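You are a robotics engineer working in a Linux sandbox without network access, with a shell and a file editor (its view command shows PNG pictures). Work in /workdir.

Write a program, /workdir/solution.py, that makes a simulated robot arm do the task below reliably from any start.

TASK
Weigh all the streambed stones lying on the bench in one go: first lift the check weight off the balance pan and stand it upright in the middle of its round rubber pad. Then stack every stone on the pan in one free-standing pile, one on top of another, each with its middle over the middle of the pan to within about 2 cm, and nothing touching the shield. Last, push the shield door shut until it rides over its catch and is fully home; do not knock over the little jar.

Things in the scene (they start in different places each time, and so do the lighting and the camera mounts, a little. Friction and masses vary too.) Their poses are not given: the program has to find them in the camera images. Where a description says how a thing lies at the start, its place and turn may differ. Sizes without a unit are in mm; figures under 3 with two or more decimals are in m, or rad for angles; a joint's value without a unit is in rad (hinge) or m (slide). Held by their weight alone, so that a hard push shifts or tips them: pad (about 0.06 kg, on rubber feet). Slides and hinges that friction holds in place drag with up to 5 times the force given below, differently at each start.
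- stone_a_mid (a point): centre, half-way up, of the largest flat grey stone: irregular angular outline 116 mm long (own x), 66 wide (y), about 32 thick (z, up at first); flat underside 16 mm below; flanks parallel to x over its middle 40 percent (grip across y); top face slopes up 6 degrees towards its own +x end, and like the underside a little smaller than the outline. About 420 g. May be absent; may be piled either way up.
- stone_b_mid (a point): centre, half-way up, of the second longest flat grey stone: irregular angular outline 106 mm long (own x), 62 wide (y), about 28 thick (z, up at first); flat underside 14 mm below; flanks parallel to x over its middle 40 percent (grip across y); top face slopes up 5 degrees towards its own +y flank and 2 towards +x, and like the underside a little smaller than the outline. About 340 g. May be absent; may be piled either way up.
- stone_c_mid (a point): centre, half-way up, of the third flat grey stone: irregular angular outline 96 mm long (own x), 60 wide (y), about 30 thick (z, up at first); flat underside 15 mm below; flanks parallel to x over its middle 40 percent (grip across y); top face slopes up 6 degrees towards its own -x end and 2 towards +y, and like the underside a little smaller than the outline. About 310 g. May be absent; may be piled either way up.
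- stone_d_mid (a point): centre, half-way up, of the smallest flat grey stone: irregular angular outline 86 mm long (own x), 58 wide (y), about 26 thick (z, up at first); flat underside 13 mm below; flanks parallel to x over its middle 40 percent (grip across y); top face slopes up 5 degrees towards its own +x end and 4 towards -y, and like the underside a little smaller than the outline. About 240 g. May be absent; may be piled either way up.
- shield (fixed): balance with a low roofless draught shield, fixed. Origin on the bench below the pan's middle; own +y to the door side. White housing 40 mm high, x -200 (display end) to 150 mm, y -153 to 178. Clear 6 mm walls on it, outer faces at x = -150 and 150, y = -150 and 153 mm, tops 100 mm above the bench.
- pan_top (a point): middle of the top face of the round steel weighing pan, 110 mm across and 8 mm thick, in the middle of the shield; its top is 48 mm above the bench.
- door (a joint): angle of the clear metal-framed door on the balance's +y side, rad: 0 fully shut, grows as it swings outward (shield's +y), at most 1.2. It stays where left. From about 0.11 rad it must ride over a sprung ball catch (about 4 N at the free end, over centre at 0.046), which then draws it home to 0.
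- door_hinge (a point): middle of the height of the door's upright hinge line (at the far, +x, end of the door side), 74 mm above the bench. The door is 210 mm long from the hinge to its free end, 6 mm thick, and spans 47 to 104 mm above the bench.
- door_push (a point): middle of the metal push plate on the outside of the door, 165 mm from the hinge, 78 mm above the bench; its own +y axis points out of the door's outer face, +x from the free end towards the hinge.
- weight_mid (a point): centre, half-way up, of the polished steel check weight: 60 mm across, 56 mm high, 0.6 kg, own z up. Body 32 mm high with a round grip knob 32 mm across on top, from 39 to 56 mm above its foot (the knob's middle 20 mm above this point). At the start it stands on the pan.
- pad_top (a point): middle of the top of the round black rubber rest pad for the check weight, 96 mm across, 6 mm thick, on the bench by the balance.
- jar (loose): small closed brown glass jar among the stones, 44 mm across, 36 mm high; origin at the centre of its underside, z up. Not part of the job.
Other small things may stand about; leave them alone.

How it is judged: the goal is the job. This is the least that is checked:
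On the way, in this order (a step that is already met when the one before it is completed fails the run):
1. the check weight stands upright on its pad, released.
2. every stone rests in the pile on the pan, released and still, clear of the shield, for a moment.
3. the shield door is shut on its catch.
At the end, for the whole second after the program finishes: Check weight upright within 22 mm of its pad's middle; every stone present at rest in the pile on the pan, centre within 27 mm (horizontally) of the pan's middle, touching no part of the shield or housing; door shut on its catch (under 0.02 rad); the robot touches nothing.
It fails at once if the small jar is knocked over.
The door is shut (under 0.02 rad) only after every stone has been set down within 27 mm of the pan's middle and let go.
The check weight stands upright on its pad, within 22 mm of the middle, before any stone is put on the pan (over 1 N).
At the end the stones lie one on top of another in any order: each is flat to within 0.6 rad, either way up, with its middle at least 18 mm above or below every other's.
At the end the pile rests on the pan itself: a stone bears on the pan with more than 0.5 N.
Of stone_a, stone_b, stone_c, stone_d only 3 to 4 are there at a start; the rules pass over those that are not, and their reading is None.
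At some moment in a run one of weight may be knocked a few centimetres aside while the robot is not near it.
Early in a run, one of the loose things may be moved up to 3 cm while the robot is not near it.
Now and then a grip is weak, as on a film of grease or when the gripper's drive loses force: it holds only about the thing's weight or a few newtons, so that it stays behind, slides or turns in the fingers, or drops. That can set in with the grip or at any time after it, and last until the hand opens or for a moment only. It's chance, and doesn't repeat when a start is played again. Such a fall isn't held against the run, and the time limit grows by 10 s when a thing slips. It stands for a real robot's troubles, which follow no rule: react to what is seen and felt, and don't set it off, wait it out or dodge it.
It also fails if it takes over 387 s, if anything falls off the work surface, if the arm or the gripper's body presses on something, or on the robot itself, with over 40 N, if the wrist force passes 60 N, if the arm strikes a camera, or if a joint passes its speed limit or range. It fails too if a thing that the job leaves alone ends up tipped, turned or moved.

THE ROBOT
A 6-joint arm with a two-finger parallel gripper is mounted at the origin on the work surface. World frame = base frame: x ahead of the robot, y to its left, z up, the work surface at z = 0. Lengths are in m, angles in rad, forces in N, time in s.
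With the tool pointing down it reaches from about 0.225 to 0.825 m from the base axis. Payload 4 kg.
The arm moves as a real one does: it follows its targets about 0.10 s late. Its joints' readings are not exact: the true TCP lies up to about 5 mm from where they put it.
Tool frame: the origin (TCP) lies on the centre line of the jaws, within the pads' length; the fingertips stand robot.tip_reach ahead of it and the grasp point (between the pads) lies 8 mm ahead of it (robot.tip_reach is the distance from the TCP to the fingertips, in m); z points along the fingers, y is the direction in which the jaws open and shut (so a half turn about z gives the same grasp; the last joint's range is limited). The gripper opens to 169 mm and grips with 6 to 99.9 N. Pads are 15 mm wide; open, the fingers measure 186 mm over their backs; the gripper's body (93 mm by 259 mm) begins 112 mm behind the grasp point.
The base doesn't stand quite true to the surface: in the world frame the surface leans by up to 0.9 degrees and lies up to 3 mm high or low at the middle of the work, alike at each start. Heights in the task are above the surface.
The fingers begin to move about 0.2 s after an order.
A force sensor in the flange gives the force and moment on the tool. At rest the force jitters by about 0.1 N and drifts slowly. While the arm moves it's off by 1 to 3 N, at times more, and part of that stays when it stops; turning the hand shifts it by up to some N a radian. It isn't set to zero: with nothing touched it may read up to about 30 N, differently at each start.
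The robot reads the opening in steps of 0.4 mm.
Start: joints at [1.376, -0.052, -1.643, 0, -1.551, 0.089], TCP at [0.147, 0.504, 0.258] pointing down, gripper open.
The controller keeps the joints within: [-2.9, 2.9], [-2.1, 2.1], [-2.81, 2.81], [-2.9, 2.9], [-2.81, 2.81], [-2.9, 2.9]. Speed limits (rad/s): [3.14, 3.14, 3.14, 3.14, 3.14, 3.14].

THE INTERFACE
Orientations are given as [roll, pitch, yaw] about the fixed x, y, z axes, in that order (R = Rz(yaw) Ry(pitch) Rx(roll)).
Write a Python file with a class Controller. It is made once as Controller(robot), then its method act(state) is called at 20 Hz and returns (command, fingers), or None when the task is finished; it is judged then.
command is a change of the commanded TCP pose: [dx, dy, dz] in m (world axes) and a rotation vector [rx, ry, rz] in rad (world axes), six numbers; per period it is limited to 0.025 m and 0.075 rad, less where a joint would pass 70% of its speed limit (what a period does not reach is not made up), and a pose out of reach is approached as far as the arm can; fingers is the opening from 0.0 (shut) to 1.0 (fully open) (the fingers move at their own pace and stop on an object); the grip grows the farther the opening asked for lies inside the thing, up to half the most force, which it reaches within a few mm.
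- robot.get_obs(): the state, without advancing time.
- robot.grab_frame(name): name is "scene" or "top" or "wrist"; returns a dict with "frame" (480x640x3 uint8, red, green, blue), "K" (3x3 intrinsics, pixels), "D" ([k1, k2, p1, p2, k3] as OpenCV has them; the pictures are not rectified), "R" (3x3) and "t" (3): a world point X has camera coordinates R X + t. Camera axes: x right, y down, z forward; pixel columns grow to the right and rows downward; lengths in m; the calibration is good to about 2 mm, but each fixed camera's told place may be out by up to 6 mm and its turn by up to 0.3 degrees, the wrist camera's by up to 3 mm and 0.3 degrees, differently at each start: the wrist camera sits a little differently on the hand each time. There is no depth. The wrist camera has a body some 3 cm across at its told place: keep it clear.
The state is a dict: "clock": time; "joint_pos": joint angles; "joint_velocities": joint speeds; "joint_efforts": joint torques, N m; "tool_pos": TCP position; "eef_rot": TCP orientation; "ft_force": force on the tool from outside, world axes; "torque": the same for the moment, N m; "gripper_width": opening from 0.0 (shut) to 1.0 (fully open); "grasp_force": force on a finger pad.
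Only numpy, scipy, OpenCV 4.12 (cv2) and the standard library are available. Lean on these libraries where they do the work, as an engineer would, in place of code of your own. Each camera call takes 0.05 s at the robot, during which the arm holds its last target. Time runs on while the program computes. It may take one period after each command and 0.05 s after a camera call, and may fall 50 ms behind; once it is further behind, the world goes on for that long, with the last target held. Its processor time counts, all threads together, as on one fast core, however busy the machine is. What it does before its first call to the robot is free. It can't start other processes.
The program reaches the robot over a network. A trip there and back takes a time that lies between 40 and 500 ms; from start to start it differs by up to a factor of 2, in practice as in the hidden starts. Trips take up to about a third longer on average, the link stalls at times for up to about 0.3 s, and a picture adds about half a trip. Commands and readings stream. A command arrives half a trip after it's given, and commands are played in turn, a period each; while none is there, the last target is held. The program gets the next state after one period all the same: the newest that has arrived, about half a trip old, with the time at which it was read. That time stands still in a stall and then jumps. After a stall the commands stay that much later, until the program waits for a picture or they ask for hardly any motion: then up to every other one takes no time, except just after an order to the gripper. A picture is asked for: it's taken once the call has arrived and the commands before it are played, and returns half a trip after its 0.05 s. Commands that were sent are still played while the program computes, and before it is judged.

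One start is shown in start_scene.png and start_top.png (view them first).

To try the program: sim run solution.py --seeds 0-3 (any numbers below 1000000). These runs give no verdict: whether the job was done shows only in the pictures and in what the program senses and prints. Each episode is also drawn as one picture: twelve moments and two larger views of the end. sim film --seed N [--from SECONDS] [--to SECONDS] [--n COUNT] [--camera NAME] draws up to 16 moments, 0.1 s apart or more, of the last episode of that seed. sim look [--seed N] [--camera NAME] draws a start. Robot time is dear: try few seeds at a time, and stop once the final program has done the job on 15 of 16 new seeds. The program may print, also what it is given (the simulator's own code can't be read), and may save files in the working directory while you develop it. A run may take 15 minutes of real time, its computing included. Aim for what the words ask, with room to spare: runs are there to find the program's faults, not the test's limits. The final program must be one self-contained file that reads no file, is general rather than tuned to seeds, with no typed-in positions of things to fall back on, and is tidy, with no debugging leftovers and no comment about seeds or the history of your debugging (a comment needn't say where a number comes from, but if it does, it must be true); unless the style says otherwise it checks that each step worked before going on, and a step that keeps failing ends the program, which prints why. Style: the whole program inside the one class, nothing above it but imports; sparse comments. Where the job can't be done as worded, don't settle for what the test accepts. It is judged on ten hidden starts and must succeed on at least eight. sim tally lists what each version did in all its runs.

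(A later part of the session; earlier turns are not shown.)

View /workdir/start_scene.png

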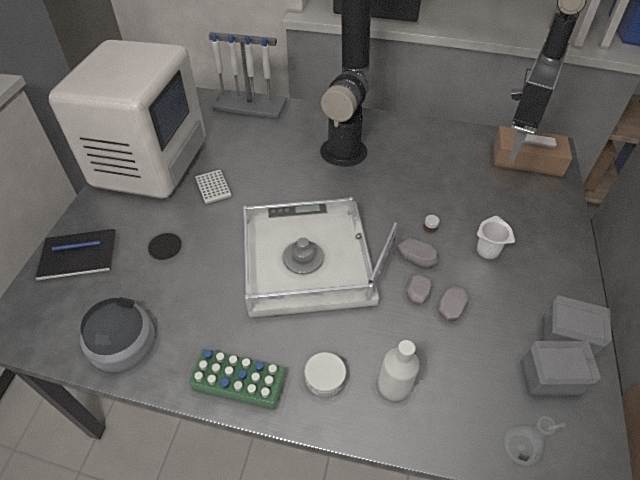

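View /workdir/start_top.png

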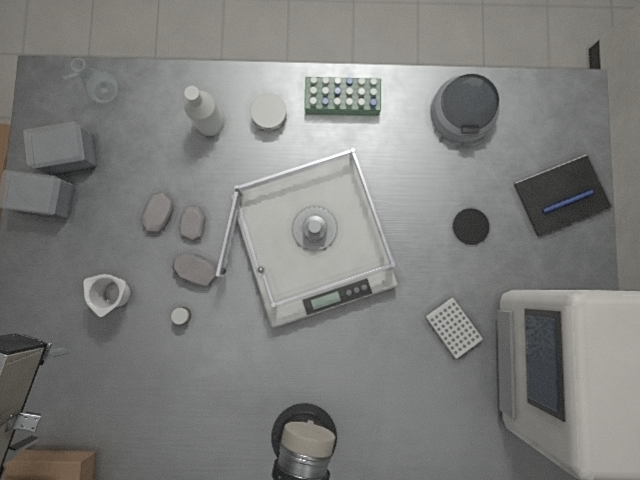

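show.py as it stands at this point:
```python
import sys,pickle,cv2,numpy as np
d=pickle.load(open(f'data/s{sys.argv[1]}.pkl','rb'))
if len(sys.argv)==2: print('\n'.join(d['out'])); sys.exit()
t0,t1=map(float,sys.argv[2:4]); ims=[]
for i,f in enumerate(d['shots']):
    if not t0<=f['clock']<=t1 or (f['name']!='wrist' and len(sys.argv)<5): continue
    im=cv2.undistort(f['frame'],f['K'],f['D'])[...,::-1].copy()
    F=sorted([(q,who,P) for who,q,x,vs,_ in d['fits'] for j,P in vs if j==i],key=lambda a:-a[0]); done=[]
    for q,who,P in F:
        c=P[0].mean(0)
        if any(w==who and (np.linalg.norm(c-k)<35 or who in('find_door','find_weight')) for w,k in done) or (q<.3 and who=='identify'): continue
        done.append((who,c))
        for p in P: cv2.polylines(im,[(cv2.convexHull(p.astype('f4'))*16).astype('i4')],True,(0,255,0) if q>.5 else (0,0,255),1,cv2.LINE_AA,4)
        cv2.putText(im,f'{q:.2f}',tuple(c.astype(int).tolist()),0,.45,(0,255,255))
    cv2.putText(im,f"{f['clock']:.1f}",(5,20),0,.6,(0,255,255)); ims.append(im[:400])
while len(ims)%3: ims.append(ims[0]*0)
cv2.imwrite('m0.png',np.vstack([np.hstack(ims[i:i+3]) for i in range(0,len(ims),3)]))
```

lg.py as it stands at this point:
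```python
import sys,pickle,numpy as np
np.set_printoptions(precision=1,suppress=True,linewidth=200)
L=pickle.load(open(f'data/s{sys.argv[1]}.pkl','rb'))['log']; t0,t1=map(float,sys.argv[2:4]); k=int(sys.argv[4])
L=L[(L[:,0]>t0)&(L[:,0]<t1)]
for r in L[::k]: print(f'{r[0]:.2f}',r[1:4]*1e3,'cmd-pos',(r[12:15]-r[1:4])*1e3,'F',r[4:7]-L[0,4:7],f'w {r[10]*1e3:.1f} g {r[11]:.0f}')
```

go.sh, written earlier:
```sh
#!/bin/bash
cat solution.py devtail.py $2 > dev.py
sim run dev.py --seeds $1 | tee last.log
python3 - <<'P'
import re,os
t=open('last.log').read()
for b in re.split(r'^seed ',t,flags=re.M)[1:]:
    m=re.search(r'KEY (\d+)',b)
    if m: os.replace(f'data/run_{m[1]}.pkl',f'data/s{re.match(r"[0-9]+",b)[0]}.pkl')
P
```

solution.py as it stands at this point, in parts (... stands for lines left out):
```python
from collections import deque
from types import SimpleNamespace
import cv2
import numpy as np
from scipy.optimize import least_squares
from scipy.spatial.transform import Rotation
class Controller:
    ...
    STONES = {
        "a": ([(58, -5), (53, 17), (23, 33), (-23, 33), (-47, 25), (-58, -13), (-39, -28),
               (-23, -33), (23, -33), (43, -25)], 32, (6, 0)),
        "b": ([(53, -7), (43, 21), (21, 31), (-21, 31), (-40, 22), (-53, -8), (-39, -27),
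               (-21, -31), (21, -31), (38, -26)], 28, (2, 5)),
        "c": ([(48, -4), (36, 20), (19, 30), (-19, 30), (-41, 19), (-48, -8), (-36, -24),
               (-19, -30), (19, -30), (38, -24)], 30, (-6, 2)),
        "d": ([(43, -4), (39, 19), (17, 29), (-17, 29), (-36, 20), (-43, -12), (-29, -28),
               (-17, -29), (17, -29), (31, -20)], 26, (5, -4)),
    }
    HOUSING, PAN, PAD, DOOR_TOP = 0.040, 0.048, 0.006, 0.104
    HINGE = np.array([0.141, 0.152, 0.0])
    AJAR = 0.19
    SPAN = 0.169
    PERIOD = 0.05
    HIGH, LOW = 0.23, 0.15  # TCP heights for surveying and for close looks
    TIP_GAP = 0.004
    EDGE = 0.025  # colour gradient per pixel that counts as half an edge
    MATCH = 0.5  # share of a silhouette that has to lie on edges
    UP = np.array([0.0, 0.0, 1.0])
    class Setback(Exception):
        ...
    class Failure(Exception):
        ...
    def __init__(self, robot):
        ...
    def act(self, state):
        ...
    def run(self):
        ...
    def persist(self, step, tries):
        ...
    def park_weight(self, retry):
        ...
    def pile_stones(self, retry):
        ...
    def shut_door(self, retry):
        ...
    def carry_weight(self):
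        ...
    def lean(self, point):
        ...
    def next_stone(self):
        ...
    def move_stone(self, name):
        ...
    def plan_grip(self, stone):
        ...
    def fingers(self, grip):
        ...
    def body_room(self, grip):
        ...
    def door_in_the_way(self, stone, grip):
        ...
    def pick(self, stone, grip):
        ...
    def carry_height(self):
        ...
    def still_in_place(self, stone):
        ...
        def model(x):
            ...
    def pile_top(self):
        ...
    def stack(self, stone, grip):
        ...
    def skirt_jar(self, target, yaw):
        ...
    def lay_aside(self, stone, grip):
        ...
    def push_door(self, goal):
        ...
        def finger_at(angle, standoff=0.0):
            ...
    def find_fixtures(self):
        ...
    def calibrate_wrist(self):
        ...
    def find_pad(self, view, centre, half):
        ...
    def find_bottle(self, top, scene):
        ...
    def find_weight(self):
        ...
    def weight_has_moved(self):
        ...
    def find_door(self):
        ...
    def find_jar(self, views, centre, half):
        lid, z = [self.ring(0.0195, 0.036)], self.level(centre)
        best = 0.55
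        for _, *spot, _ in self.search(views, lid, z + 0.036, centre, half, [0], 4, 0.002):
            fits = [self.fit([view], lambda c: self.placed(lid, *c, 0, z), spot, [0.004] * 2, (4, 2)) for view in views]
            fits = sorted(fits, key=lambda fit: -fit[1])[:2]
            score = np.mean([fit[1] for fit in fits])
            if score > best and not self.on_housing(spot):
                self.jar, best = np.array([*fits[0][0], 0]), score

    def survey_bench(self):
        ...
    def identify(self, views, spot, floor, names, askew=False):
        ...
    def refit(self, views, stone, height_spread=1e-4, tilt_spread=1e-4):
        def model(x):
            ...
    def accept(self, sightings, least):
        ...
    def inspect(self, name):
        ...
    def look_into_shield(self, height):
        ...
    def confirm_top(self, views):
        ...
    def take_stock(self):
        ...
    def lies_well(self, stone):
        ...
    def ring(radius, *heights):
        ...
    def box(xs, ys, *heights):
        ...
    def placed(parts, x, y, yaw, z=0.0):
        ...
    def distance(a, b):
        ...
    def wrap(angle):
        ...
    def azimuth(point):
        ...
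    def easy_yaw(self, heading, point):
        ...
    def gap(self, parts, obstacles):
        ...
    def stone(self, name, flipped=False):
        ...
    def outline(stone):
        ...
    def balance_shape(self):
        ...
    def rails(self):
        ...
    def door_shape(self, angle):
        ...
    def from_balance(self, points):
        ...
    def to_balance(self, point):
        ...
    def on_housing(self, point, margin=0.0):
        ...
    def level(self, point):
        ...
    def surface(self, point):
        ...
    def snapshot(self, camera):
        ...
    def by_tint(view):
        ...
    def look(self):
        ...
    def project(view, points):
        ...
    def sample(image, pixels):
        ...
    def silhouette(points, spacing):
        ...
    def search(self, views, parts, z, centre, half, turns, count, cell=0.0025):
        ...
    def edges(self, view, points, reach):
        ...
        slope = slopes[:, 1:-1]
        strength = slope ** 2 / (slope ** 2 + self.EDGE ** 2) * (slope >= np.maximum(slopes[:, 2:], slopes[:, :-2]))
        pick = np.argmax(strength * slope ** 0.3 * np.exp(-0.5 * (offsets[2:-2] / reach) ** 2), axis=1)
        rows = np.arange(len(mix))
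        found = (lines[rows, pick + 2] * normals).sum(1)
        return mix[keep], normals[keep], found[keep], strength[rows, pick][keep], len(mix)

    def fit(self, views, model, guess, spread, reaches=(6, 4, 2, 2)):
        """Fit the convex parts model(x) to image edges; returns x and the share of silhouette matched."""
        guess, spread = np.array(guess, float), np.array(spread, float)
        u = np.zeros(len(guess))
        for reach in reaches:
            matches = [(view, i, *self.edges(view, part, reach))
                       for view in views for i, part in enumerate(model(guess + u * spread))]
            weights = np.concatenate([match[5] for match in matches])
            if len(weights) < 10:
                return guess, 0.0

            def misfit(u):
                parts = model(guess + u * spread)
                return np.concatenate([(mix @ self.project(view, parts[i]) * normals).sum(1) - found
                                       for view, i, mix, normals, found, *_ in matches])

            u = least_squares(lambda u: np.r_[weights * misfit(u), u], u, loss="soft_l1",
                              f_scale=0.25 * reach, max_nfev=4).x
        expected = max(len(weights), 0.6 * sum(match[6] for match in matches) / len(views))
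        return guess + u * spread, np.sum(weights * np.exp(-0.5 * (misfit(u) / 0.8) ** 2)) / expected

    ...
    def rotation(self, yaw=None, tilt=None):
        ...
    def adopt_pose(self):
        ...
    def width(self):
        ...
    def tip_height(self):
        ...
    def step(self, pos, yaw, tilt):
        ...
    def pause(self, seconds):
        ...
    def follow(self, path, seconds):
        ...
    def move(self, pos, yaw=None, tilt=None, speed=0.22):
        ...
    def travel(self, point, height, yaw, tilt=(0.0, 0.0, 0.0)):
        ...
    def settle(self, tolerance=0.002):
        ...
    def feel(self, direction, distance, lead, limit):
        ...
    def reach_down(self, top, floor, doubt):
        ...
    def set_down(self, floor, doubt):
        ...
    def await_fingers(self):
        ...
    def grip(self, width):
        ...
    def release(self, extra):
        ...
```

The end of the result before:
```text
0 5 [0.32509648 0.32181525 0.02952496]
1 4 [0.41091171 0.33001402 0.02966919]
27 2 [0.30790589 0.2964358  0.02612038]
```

```bash
cd /workdir; python3 - <<'E'
s=open('/workdir/solution.py').read()
def R(a,b):
    global s
    assert s.count(a)==1,(s.count(a),a); s=s.replace(a,b)
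R("reaches=(6, 4, 2, 2)):","reaches=(6, 4, 2, 2), in_sight=0.6):")
R('''returns x and the share of silhouette matched."""''','''returns x and the share of silhouette matched.

        Hidden stretches count against it once less than the share `in_sight` can be seen.
        """''')
R("0.6 * sum(match[6]","in_sight * sum(match[6]")
R("""            fits = [self.fit([view], lambda c: self.placed(lid, *c, 0, z), spot, [0.004] * 2, (4, 2)) for view in views]
""","""            fits = [self.fit([view], lambda c: self.placed(lid, *c, 0, z), spot, [0.004] * 2, (4, 2), 1.0)
                    for view in views]
""")
open('/workdir/solution.py','w').write(s)
E
cat > brief.sh <<'E'
for s in $@; do echo == $s; python3 show.py $s | grep -v -e calibrate -e find_fix -e release -e 'moved False' -e ' pick' -e find_bottle | cut -c1-150; done
E
time ./go.sh 0,3,12,28; bash brief.sh 0 3 12 28 | grep -v ' id '
```

```text
seed 0: ran (350.77 s, 4.33 s of it while the program computed)
  peaks (forces smoothed over 0.04 s; joint_speed as a share of its limit): {'wrist_N': 11.51, 'joint_speed': 0.4}
  printed:
    Done.
    KEY 92683441
     348.3 END pile [('a', [0.0021, 0.0009]), ('b', [-0.0013, 0.0023]), ('c', [0.0002, 0.0015]), ('d', [0.0011, 0.0015])] door -0.014680339459182238 w [0.0024 0.0007 0.    ]
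seed 3: ran (379.49 s, 6.43 s of it while the program computed)
  peaks (forces smoothed over 0.04 s; joint_speed as a share of its limit): {'wrist_N': 15.09, 'joint_speed': 0.44}
  printed:
    324 s, shut_door: the door is still 0.079 rad open
    351 s, shut_door: the door is still 0.041 rad open
    377 s, shut_door: the door is still 0.041 rad open
    Giving up: shut_door went wrong 3 times.
    KEY 108082334
     377.4 END pile [('b', [0.0008, 0.002]), ('c', [0.0008, 0.0022]), ('d', [0.0005, 0.0012]), ('a', [0.0009, 0.0041])] door 0.040957201810191766 w [-0.0062 -0.0004 -0.006 ]
seed 12: ran (385.48 s, 5.81 s of it while the program computed)
  peaks (forces smoothed over 0.04 s; joint_speed as a share of its limit): {'wrist_N': 11.48, 'joint_speed': 0.52}
  printed:
    213 s, pile_stones: stone c isn't where it was seen
    362 s, shut_door: the door is still 0.049 rad open
    KEY 112795156
     384.0 END pile [('a', [0.0014, 0.0002]), ('b', [0.0015, 0.0005]), ('c', [0.0009, 0.0008]), ('d', [0.0019, 0.001])] door 0.04883633476513567 w [ 0.0007 -0.001   0.    ]
seed 28: ran (284.84 s, 4.37 s of it while the program computed)
  peaks (forces smoothed over 0.04 s; joint_speed as a share of its limit): {'wrist_N': 8.9, 'joint_speed': 0.4}
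  printed:
    Done.
    KEY 107542839
     282.6 END pile [('b', [0.002, 0.0005]), ('c', [0.001, 0.001]), ('d', [0.0021, 0.0018])] door -0.012824649365453474 w [-0.0008  0.0005  0.    ]
seed 0 drawn, picture: /workdir/pics/film_54_0.png
seed 3 drawn, picture: /workdir/pics/film_54_3.png
seed 12 drawn, picture: /workdir/pics/film_54_12.png
seed 28 drawn, picture: /workdir/pics/film_54_28.png
4 run
== 0
  20.7 find_weight (array([ 0.5151, -0.2408,  0.0426]), array([ 0.4872, -0.4933,  0.0006])) [0.61, 0.4, 0.28, 0.27, 0.27, 0.22]
  32.3 reach_down touch-floor 1.1 
  35.3 grip (0.06, 0.0592, 50.0) 
  50.9 set_down touch-floor 2.7 
  56.1 find_weight (array([ 0.4863, -0.4924,  0.0006]), array([ 0.4895, -0.4917,  0.0006])) [0.73, 0.36, 0.31, 0.21, 0.2, 0.16]
  66.5 find_door 0.577040953778501 [0.53, 0.49, 0.32, 0.26, 0.26, 0.25]
  82.7 find_jar [0.3225 0.3245 0.    ] [0.84, 0.79, 0.79, 0.7, 0.57, 0.56]
  82.7 survey_bench ['a', 'b', 'c', 'd'] 
  87.1 weight_has_moved True 
  94.8 find_weight (array([ 0.5058, -0.5628, -0.0054]), array([ 0.5047, -0.5429,  0.0006])) [0.69, 0.37, 0.32, 0.3, 0.28, 0.27]
 108.2 grip (0.032, 0.0309, 50.0) 
 119.7 set_down touch-floor 1.1 
 124.2 find_weight (array([ 0.5064, -0.5423,  0.0006]), array([ 0.504 , -0.543 ,  0.0006])) [0.75, 0.35, 0.3, 0.27, 0.24, 0.19]
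 144.8 reach_down touch-floor -0.4 
 146.4 grip (np.float64(0.066), 0.0657, 49.9) 
 149.9 still_in_place [ 0.0016  0.0009 -0.0046 -0.0185 -0.0018] 0.72
 154.7 still_in_place [ 0.0015  0.0009 -0.0042 -0.0272 -0.0004] 0.71
 166.9 set_down touch-floor 1.7 
 174.3 confirm_top [ 0.0021  0.0009  0.0066 -0.      0.      0.0097] 0.59
 179.8 find_jar [0.3225 0.3245 0.    ] [0.48, 0.38, 0.3, 0.26]
 192.8 reach_down touch-floor -1.6 
 195.9 grip (np.float64(0.062), 0.0617, 49.9) 
 199.4 still_in_place [ 0.0007  0.0008 -0.0031 -0.0438 -0.0027] 0.65
 204.4 still_in_place [-0.0002 -0.0003 -0.0036 -0.0533 -0.0029] 0.58
 216.6 set_down touch-floor 0.8 
 224.3 confirm_top [-0.0013  0.0023 -0.002   0.     -0.     -0.0192] 0.56
 243.3 reach_down touch-floor -0.8 
 244.8 grip (np.float64(0.06), 0.0596, 49.9) 
 248.5 still_in_place [ 0.0012  0.002  -0.0036 -0.1028  0.01  ] 0.76
 256.1 still_in_place [ 0.0003  0.0011 -0.0053 -0.0482  0.0097] 0.51
 268.4 set_down touch-floor -0.3 
 276.0 confirm_top [ 0.0002  0.0015  0.0065  0.     -0.     -0.0027] 0.65
 294.9 reach_down touch-floor 0.4 
 298.0 grip (np.float64(0.058), 0.0574, 49.8) 
 301.9 still_in_place [-0.      0.0011 -0.0001 -0.1525 -0.0048] 0.79
 306.3 still_in_place [ 0.0003  0.0013 -0.0021 -0.1315 -0.0034] 0.74
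 318.5 set_down touch-floor 0.0 
 326.2 confirm_top [ 0.0011  0.0015  0.0066 -0.     -0.      0.0524] 0.51
 326.2 survey_bench [] 
 348.3 find_door -0.014680339459182238 [0.44, 0.35, 0.34, 0.33, 0.33, 0.33]
 348.3 push_door (0.0,) 
 348.3 END pile [('a', [0.0021, 0.0009]), ('b', [-0.0013, 0.0023]), ('c', [0.0002, 0.0015]), ('d', [0.0011, 0.0015])] door -0.014680339459182238 w [0.
== 3
  18.0 find_weight (array([ 0.5897, -0.0843,  0.0442]), array([ 0.4713, -0.332 ,  0.0022])) [0.66, 0.3, 0.24, 0.23, 0.22, 0.21]
  28.6 reach_down touch-floor -0.7 
  31.6 grip (0.06, 0.0592, 49.9) 
  46.6 set_down touch-floor 2.4 
  51.7 find_weight (array([ 0.47  , -0.3307,  0.0005]), array([ 0.4729, -0.3303,  0.0005])) [0.74, 0.35, 0.35, 0.28, 0.28, 0.24]
  62.4 find_door 0.41614836605138333 [0.49, 0.47, 0.38, 0.34, 0.33, 0.33]
  73.7 find_jar [0.424  0.1534 0.    ] [0.9, 0.67, 0.59, 0.5, 0.49, 0.37]
  73.7 survey_bench ['b', 'c', 'd'] 
  77.9 weight_has_moved True 
  85.2 find_weight (array([ 0.3769, -0.3384, -0.0055]), array([ 0.3831, -0.338 ,  0.0005])) [0.64, 0.34, 0.33, 0.32, 0.28, 0.28]
  92.9 find_jar [0.424  0.1534 0.    ] [0.4, 0.32, 0.27, 0.23]
 104.4 reach_down touch-floor -2.2 
 107.5 grip (np.float64(0.062), 0.0617, 49.9) 
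 111.0 still_in_place [ 0.0014 -0.001  -0.0043 -0.0349  0.0072] 0.7
 115.9 still_in_place [ 0.0011 -0.001  -0.0033 -0.0629  0.0037] 0.73
 127.5 set_down touch-floor 1.9 
 134.8 confirm_top [ 0.0008  0.002   0.0033 -0.      0.      0.0042] 0.57
 138.9 find_jar [0.424  0.1534 0.    ] [0.33, 0.3, 0.3, 0.28]
 149.9 reach_down touch-floor 0.4 
 152.9 grip (np.float64(0.06), 0.0596, 49.9) 
 156.4 still_in_place [ 0.0017 -0.0002 -0.0004 -0.0017  0.0187] 0.63
 161.6 still_in_place [ 0.0002 -0.0002  0.     -0.0023 -0.0001] 0.56
 172.7 set_down touch-floor 3.9 
 180.3 confirm_top [ 0.0008  0.0022 -0.0067  0.      0.      0.0273] 0.44
 197.6 reach_down touch-floor -0.2 
 200.7 grip (np.float64(0.058), 0.0574, 49.9) 
 204.3 still_in_place [ 0.0011  0.0003 -0.0017 -0.0981  0.0113] 0.81
 209.5 still_in_place [-0.0007 -0.0005 -0.0019 -0.1307  0.0089] 0.77
 221.8 set_down touch-floor -3.6 
 229.3 confirm_top [ 0.0005  0.0012  0.004  -0.     -0.     -0.0095] 0.66
 240.4 survey_bench ['a'] 
 259.2 find_door 0.196018798112702 [0.42, 0.4, 0.39, 0.37, 0.33, 0.33]
 259.2 push_door (0.19,) 
 275.4 reach_down touch-floor 0.3 
 276.8 grip (np.float64(0.066), 0.0657, 49.9) 
 280.6 still_in_place [ 0.0017 -0.0001 -0.0059 -0.0042  0.023 ] 0.67
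 284.4 still_in_place [ 0.0018  0.0006 -0.0075 -0.0104  0.0167] 0.63
 296.3 set_down touch-floor -0.6 
 303.9 confirm_top [ 0.0009  0.0041  0.0096 -0.     -0.      0.0221] 0.56
 303.9 survey_bench [] 
 324.5 find_door 0.07885399145757124 [0.42, 0.42, 0.4, 0.4, 0.37, 0.35]
 324.5 push_door (0.0,) 
 331.3 find_door 0.07912764428929556 [0.42, 0.42, 0.41, 0.4, 0.38, 0.35]
 350.8 find_door 0.04074705582471253 [0.42, 0.41, 0.41, 0.4, 0.36, 0.36]
 350.8 push_door (0.0,) 
 357.6 find_door 0.0404406193927295 [0.42, 0.42, 0.42, 0.41, 0.36, 0.35]
 377.4 find_door 0.040957201810191766 [0.43, 0.42, 0.41, 0.4, 0.37, 0.35]
 377.4 push_door (0.0,) 
 377.4 END pile [('b', [0.0008, 0.002]), ('c', [0.0008, 0.0022]), ('d', [0.0005, 0.0012]), ('a', [0.0009, 0.0041])] door 0.040957201810191766 w [-0.00
== 12
  19.8 find_weight (array([ 0.4218, -0.1489,  0.0437]), array([ 0.5372, -0.4098,  0.0017])) [0.57, 0.31, 0.23, 0.19, 0.19, 0.18]
  30.5 reach_down touch-floor -0.8 
  33.5 grip (0.06, 0.0592, 49.9) 
  48.2 set_down touch-floor 3.4 
  53.3 find_weight (array([ 0.5352, -0.4098, -0.0001]), array([ 0.5361, -0.4142, -0.0001])) [0.7, 0.35, 0.32, 0.3, 0.27, 0.23]
  63.6 find_door 0.6033845044585 [0.45, 0.34, 0.33, 0.32, 0.3, 0.3]
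  71.0 find_jar [0.3673 0.3373 0.    ] [0.76, 0.66, 0.57, 0.41, 0.4, 0.21]
  71.0 survey_bench ['a', 'b', 'c', 'd'] 
  75.0 weight_has_moved True 
  83.1 find_weight (array([ 0.5723, -0.3597, -0.0061]), array([ 0.5736, -0.3773, -0.0001])) [0.56, 0.36, 0.29, 0.28, 0.26, 0.19]
  95.4 grip (0.032, 0.0309, 49.9) 
 106.2 set_down touch-floor 1.1 
 110.7 find_weight (array([ 0.5734, -0.3776, -0.0001]), array([ 0.5728, -0.3766, -0.0001])) [0.72, 0.37, 0.34, 0.33, 0.31, 0.23]
 119.2 find_jar [0.3654 0.3348 0.    ] [0.65, 0.44, 0.29, 0.24]
 130.8 reach_down touch-floor -2.4 
 132.2 grip (np.float64(0.066), 0.0657, 49.9) 
 135.7 still_in_place [ 0.0006 -0.0007 -0.0034  0.0005  0.0283] 0.65
 141.0 still_in_place [ 0.0006 -0.0008 -0.0036  0.0022  0.028 ] 0.66
 152.6 set_down touch-floor 1.7 
 159.8 confirm_top [ 0.0014  0.0002  0.0016 -0.     -0.     -0.0023] 0.51
 164.8 find_jar [0.3768 0.3228 0.    ] [0.56, 0.29, 0.27, 0.22]
 175.9 reach_down touch-floor 0.4 
 179.0 grip (np.float64(0.062), 0.0617, 49.9) 
 182.5 still_in_place [ 0.0022 -0.0005 -0.0044 -0.0118  0.0093] 0.72
 187.8 still_in_place [-0.0017  0.0007 -0.0002 -0.0048 -0.0209] 0.61
 199.3 set_down touch-floor 0.2 
 206.9 confirm_top [ 0.0019 -0.0004 -0.0012  0.      0.     -0.0071] 0.49
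 219.5 confirm_top [-0.0004  0.0009  0.0054  0.      0.      0.0049] 0.63
 228.0 find_door 0.6034688801492105 [0.46, 0.33, 0.33, 0.32, 0.31, 0.3]
 233.6 survey_bench ['c', 'd'] 
 233.6 take_stock (['a', 'b'], {'d': array([0.5112, 0.1008, 0.0069]), 'c': array([0.5714, 0.2302, 0.0074])}) 
 249.8 reach_down touch-floor 1.1 
 251.3 grip (np.float64(0.06), 0.0596, 49.9) 
 254.9 still_in_place [ 0.0011 -0.0001 -0.006  -0.0793  0.0047] 0.7
 259.5 still_in_place [ 0.0014  0.0002 -0.0054 -0.0922  0.004 ] 0.56
 270.8 set_down touch-floor -0.3 
 278.3 confirm_top [ 0.0009  0.0008  0.0058 -0.      0.      0.0045] 0.47
 296.3 find_door 0.2676630776469507 [0.44, 0.37, 0.36, 0.36, 0.35, 0.32]
 296.3 push_door (0.19,) 
 311.9 reach_down touch-floor 0.4 
 314.9 grip (np.float64(0.058), 0.0574, 49.9) 
 318.7 still_in_place [ 0.0014  0.0012 -0.0019 -0.0013  0.0126] 0.77
 322.5 still_in_place [ 0.0014  0.0013 -0.0035 -0.0121  0.0076] 0.54
 333.7 set_down touch-floor 0.6 
 341.3 confirm_top [ 0.0019  0.001   0.0023 -0.      0.     -0.0244] 0.56
 341.3 survey_bench [] 
 362.5 find_door 0.04904483870177488 [0.47, 0.43, 0.42, 0.41, 0.41, 0.39]
 362.5 push_door (0.0,) 
 369.3 find_door 0.04883633476513567 [0.46, 0.43, 0.42, 0.4, 0.4, 0.39]
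 384.0 END pile [('a', [0.0014, 0.0002]), ('b', [0.0015, 0.0005]), ('c', [0.0009, 0.0008]), ('d', [0.0019, 0.001])] door 0.04883633476513567 w [ 0.000
== 28
  20.0 find_weight (array([ 0.5519, -0.1771,  0.0428]), array([ 0.449 , -0.5016,  0.0008])) [0.62, 0.3, 0.26, 0.26, 0.2, 0.19]
  30.2 reach_down touch-floor 0.8 
  33.3 grip (0.06, 0.0588, 49.9) 
  48.2 set_down touch-floor 2.4 
  53.3 find_weight (array([ 0.4483, -0.5007,  0.0006]), array([ 0.4477, -0.5021,  0.0006])) [0.74, 0.3, 0.25, 0.22, 0.21, 0.18]
  63.8 find_door 0.40636115811598283 [0.57, 0.56, 0.34, 0.32, 0.31, 0.31]
  72.5 find_jar [0.3426 0.352  0.    ] [0.72, 0.69, 0.64, 0.61, 0.45, 0.41]
  72.5 survey_bench ['b', 'c', 'd'] 
  76.9 weight_has_moved True 
  85.1 find_weight (array([ 0.4049, -0.4803,  0.0006]), array([ 0.4213, -0.4889,  0.0006])) [0.67, 0.27, 0.27, 0.25, 0.23, 0.22]
  97.5 grip (0.032, 0.0309, 49.9) 
 108.2 set_down touch-floor 1.1 
 113.2 find_weight (array([ 0.4199, -0.4879,  0.0006]), array([ 0.4207, -0.4884,  0.0006])) [0.75, 0.3, 0.23, 0.23, 0.21, 0.2]
 121.8 find_jar [0.3466 0.3507 0.    ] [0.58, 0.34, 0.33, 0.24]
 133.9 reach_down touch-floor -2.3 
 135.2 grip (np.float64(0.062), 0.0617, 49.9) 
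 138.7 still_in_place [-0.0002 -0.0012 -0.004  -0.0052 -0.0097] 0.79
 143.7 still_in_place [ 0.0001 -0.0011 -0.0038 -0.0254 -0.0047] 0.8
 155.2 set_down touch-floor 1.9 
 162.4 confirm_top [0.002  0.0005 0.002  0.     0.     0.0138] 0.69
 178.6 reach_down touch-floor 0.4 
 181.6 grip (np.float64(0.06), 0.0596, 49.9) 
 185.1 still_in_place [-0.0006  0.0004 -0.0011 -0.0011  0.0139] 0.67
 190.1 still_in_place [ 0.0005 -0.0002 -0.0016  0.0002  0.0331] 0.67
 201.6 set_down touch-floor 0.5 
 209.1 confirm_top [ 0.001   0.001  -0.0017  0.      0.     -0.047 ] 0.56
 226.0 reach_down touch-floor -0.4 
 227.5 grip (np.float64(0.058), 0.0574, 49.9) 
 231.1 still_in_place [ 0.0002 -0.0008  0.0002  0.0067 -0.0102] 0.73
 236.4 still_in_place [-0.0013  0.     -0.0004 -0.0024 -0.017 ] 0.67
 248.1 set_down touch-floor -0.6 
 255.6 confirm_top [ 0.0021  0.0018 -0.0003  0.     -0.      0.0266] 0.62
 256.9 survey_bench [] 
 282.6 find_door -0.012824649365453474 [0.53, 0.38, 0.38, 0.37, 0.37, 0.36]
 282.6 push_door (0.0,) 
 282.6 END pile [('b', [0.002, 0.0005]), ('c', [0.001, 0.001]), ('d', [0.0021, 0.0018])] door -0.012824649365453474 w [-0.0008  0.0005  0.    ]

real	5m58.037s
user	0m0.043s
sys	0m0.017s
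```

```bash
cd /workdir; python3 lg.py 3 0 16 25; python3 lg.py 3 310 320 5;  python3 show.py 3 | grep -B8 -m1 'survey_bench'; python3 show.py 12 | sed -n '/survey_bench/,/take_stock/p' | grep ' id '; python3 show.py 3 322 351; cp m0.png m1.png; python3 show.py 12 360 363; cp m0.png m2.png; python3 show.py 3 60 74;  cp m0.png m3.png; python3 show.py 12 208 214; python3 -c "
import cv2,numpy as np
cv2.imwrite('m0.png',np.vstack([cv2.imread(f'm{i}.png') for i in (1,2,3,0)]))"
```

View /workdir/m0.png

```text
0.03 [146.3 503.2 254.9] cmd-pos [-146.3 -503.2 -254.9] F [0. 0. 0.] w 169.0 g 0
2.72 [153.9 494.2 256.8] cmd-pos [ 19.4 -26.6  -1.9] F [-0.2  0.7 -0.7] w 169.0 g 0
3.98 [316.8 281.2 257.9] cmd-pos [ 47.2 -63.9  -3. ] F [-0.3 -0.7  0.3] w 169.0 g 0
5.22 [527.   -1.9 256.9] cmd-pos [ 36. -42.  -2.] F [-0.2 -0.9 -0.8] w 169.0 g 0
6.46 [601.3 -91.6 236.7] cmd-pos [-1.1 -1.  -6.7] F [ 0.2 -0.1 -0.8] w 169.0 g 0
7.73 [600.9 -91.8 232.4] cmd-pos [-0.7 -0.9 -2.4] F [-0.3 -0.   0.4] w 169.0 g 0
9.26 [600.9 -91.8 232. ] cmd-pos [-0.7 -0.9 -2. ] F [-0.5 -0.3 -0. ] w 169.0 g 0
10.51 [600.8 -92.7 231.7] cmd-pos [-0.6  0.1 -1.7] F [-0.2 -1.3  0.2] w 169.0 g 0
11.76 [599.8 -92.6 231.3] cmd-pos [ 0.4  0.  -1.3] F [-1.2 -2.9 -0.4] w 169.0 g 0
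12.99 [600.9 -91.8 232.5] cmd-pos [-0.7 -0.8 -2.5] F [-2.2 -2.2 -1. ] w 169.0 g 0
14.24 [600.9 -91.8 232.6] cmd-pos [-0.7 -0.9 -2.6] F [-2.2 -2.1 -1.1] w 169.0 g 0
310.03 [548.2  95.5  83.3] cmd-pos [-0.6 -0.7 -2.7] F [0. 0. 0.] w 0.4 g 1
310.28 [548.2  95.5  83.3] cmd-pos [-0.5 -2.1 -2.7] F [-0.  -0.1 -0.1] w 0.4 g 1
310.53 [548.2  94.3  83.1] cmd-pos [-0.3 -6.5 -2.5] F [-0.1  0.7  0.3] w 0.4 g 1
310.77 [548.2  88.7  82.9] cmd-pos [-0.1 -7.  -2.3] F [-0.4  0.   0.3] w 0.4 g 1
311.03 [548.4  83.5  83. ] cmd-pos [-0.1 -6.9 -2.4] F [-1.7  4.8 -0.7] w 0.4 g 3
311.28 [548.6  79.4  83.1] cmd-pos [-0.2 -5.3 -2.4] F [-0.8  4.4 -1.1] w 0.4 g 3
311.53 [548.9  76.   83.1] cmd-pos [-0.5 -1.9 -2.4] F [-0.6  3.  -0.5] w 0.4 g 2
311.78 [549.   75.2  83.1] cmd-pos [-0.5 -1.1 -2.4] F [-1.2  2.  -0.7] w 0.4 g 2
312.03 [549.   74.7  83.1] cmd-pos [-0.6 -0.6 -2.5] F [-0.7  2.2 -1. ] w 0.4 g 2
312.29 [549.   74.7  83.1] cmd-pos [-0.6 -0.6 -2.5] F [-0.4  2.1 -1.4] w 0.4 g 2
312.53 [549.1  74.7  83.1] cmd-pos [-0.6 -0.6 -2.5] F [-0.4  2.1 -1.5] w 0.4 g 2
312.78 [549.1  74.7  83.2] cmd-pos [-0.6 -0.6 -2.5] F [-0.2  2.1 -2. ] w 0.4 g 2
313.03 [549.   74.7  83.1] cmd-pos [-0.6 -0.6 -2.5] F [-0.2  2.  -2.1] w 0.4 g 2
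313.28 [549.1  74.7  83.1] cmd-pos [-0.6 -0.6 -2.5] F [-0.2  1.8 -2.1] w 0.4 g 2
313.53 [549.1  74.7  83.2] cmd-pos [-0.6 -0.6 -2.5] F [-0.3  2.  -2.2] w 0.4 g 2
313.77 [549.   74.7  83.2] cmd-pos [-0.6 -0.6 -2.5] F [-0.4  1.9 -2.3] w 0.4 g 2
314.03 [549.   74.6  83.1] cmd-pos [-0.5 -3.5 -2.5] F [-0.4  2.2 -2.2] w 0.4 g 2
314.28 [549.4  71.3  83.4] cmd-pos [-0.8 -2.3 -2.8] F [ 0.  -0.7 -1.9] w 0.4 g 1
314.53 [549.8  69.1  83.7] cmd-pos [-1.  -3.  -3.1] F [ 0.1 -1.1 -0.7] w 0.4 g 0
314.78 [549.9  67.1  83.5] cmd-pos [-1.1 -2.  -2.9] F [-0.   2.1  0.1] w 0.4 g 1
315.03 [549.9  67.   83.5] cmd-pos [-1.1 -1.9 -2.9] F [-0.1  3.8  1.2] w 0.4 g 2
315.28 [549.9  67.   83.5] cmd-pos [-1.1 -1.9 -2.9] F [-0.3  4.3  1.5] w 0.4 g 3
315.53 [549.9  67.   83.5] cmd-pos [-1.1 -1.9 -2.9] F [-0.3  4.2  1.6] w 0.4 g 3
315.75 [549.9  67.   83.5] cmd-pos [-1.1 -1.9 -2.9] F [-0.3  4.3  1.4] w 0.4 g 3
316.02 [549.9  67.   83.5] cmd-pos [-1.1 -1.9 -2.9] F [-0.3  4.2  1.6] w 0.4 g 3
316.28 [549.9  67.   83.5] cmd-pos [-1.3  0.3 -2.9] F [-0.2  4.2  1.6] w 0.4 g 3
316.53 [549.8  67.3  83.4] cmd-pos [-2.5  7.4 -2.8] F [ 1.  -1.2 -0.1] w 0.4 g 0
316.77 [548.6  72.4  83. ] cmd-pos [-2.8 10.5 -2.3] F [ 0.8 -2.1 -0.5] w 0.4 g 0
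317.04 [546.9  82.8  83.2] cmd-pos [-1.4  2.  -0.4] F [ 0.7 -1.4 -0.6] w 0.4 g 0
317.27 [545.5  86.6  84.1] cmd-pos [ 0.  -1.8 19.2] F [ 0.8 -1.  -1.3] w 0.4 g 0
317.53 [545.   85.  103.6] cmd-pos [ 0.5 -0.2 34.5] F [ 0.6 -2.5 -1.7] w 46.3 g 0
317.78 [546.6  85.4 138.7] cmd-pos [-1.1 -0.6 39. ] F [-0.9 -0.9 -1.3] w 109.4 g 0
318.03 [546.5  85.4 178.2] cmd-pos [-1.  -0.6 34.3] F [ 0.2 -1.6 -0.6] w 165.8 g 0
318.28 [546.4  85.4 213.2] cmd-pos [-0.9 -0.6 19.8] F [ 1.4 -1.  -0. ] w 169.0 g 0
318.53 [546.4  85.4 234.5] cmd-pos [8.2 4.7 0.6] F [ 1.2 -1.3 -0.4] w 169.0 g 0
318.77 [552.9  89.4 239.2] cmd-pos [33.4 19.2 -4.1] F [-0.2 -2.8 -0.8] w 169.0 g 0
319.02 [584.5 107.5 238.4] cmd-pos [10.9  6.4 -4.7] F [-0.1 -0.7 -0.9] w 169.0 g 0
319.28 [595.9 115.2 236.8] cmd-pos [-0.5 -1.3 -6.8] F [-0.1 -1.2 -1. ] w 169.0 g 0
319.53 [596.8 115.  234.4] cmd-pos [-1.4 -1.1 -4.4] F [ 0.9 -1.2 -0.8] w 169.0 g 0
319.77 [596.4 114.7 233.1] cmd-pos [-0.9 -0.8 -3.1] F [ 0.7 -1.5 -0.5] w 169.0 g 0
  51.7 find_weight (array([ 0.47  , -0.3307,  0.0005]), array([ 0.4729, -0.3303,  0.0005])) [0.74, 0.35, 0.35, 0.28, 0.28, 0.24]
  62.4 find_door 0.41614836605138333 [0.49, 0.47, 0.38, 0.34, 0.33, 0.33]
  73.7   id 1 [0.6284 0.3272 0.0075] ['d+1.01:0.81', 'd-2.13:0.47', 'c+0.97:0.37']
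  73.7   id 2 [0.5374 0.2448 0.0102] ['c+0.53:0.58', 'c-2.62:0.51', 'b-2.59:0.49']
  73.7   id 1 [0.6229 0.181  0.0106] ['a+0.57:0.43', 'a-2.57:0.41', 'c+0.44:0.38']
  73.7   id 1 [0.3564 0.2326 0.0085] ['b+3.11:0.66', 'b-0.03:0.45', 'a+0.07:0.40']
  73.7   id 1 [0.3267 0.4823 0.0105] ['a+0.64:0.43', 'c-2.43:0.38', 'a-2.52:0.30']
  73.7 find_jar [0.424  0.1534 0.    ] [0.9, 0.67, 0.59, 0.5, 0.49, 0.37]
  73.7 survey_bench ['b', 'c', 'd'] 
 119.2   id 1 [0.4834 0.4292 0.0099] ['a+2.93:0.62', 'a-0.21:0.48']
 164.8   id 1 [0.4272 0.2234 0.0064] ['b+2.47:0.44', 'b-0.65:0.39']
 164.8   id 1 [0.5107 0.0993 0.0058] ['d-1.87:0.52', 'd+1.22:0.38']
 164.8   id 1 [0.5715 0.2288 0.0073] ['c-0.66:0.33', 'c+2.51:0.25']
 212.8   id 1 [0.5702 0.229  0.0074] ['c-0.61:0.41', 'c+2.51:0.39']
 233.6   id 1 [0.5714 0.2302 0.0074] ['c+2.51:0.53', 'c-0.66:0.39']
 233.6   id 1 [0.5085 0.0976 0.0079] ['c-1.95:0.61', 'c+1.18:0.33']
```

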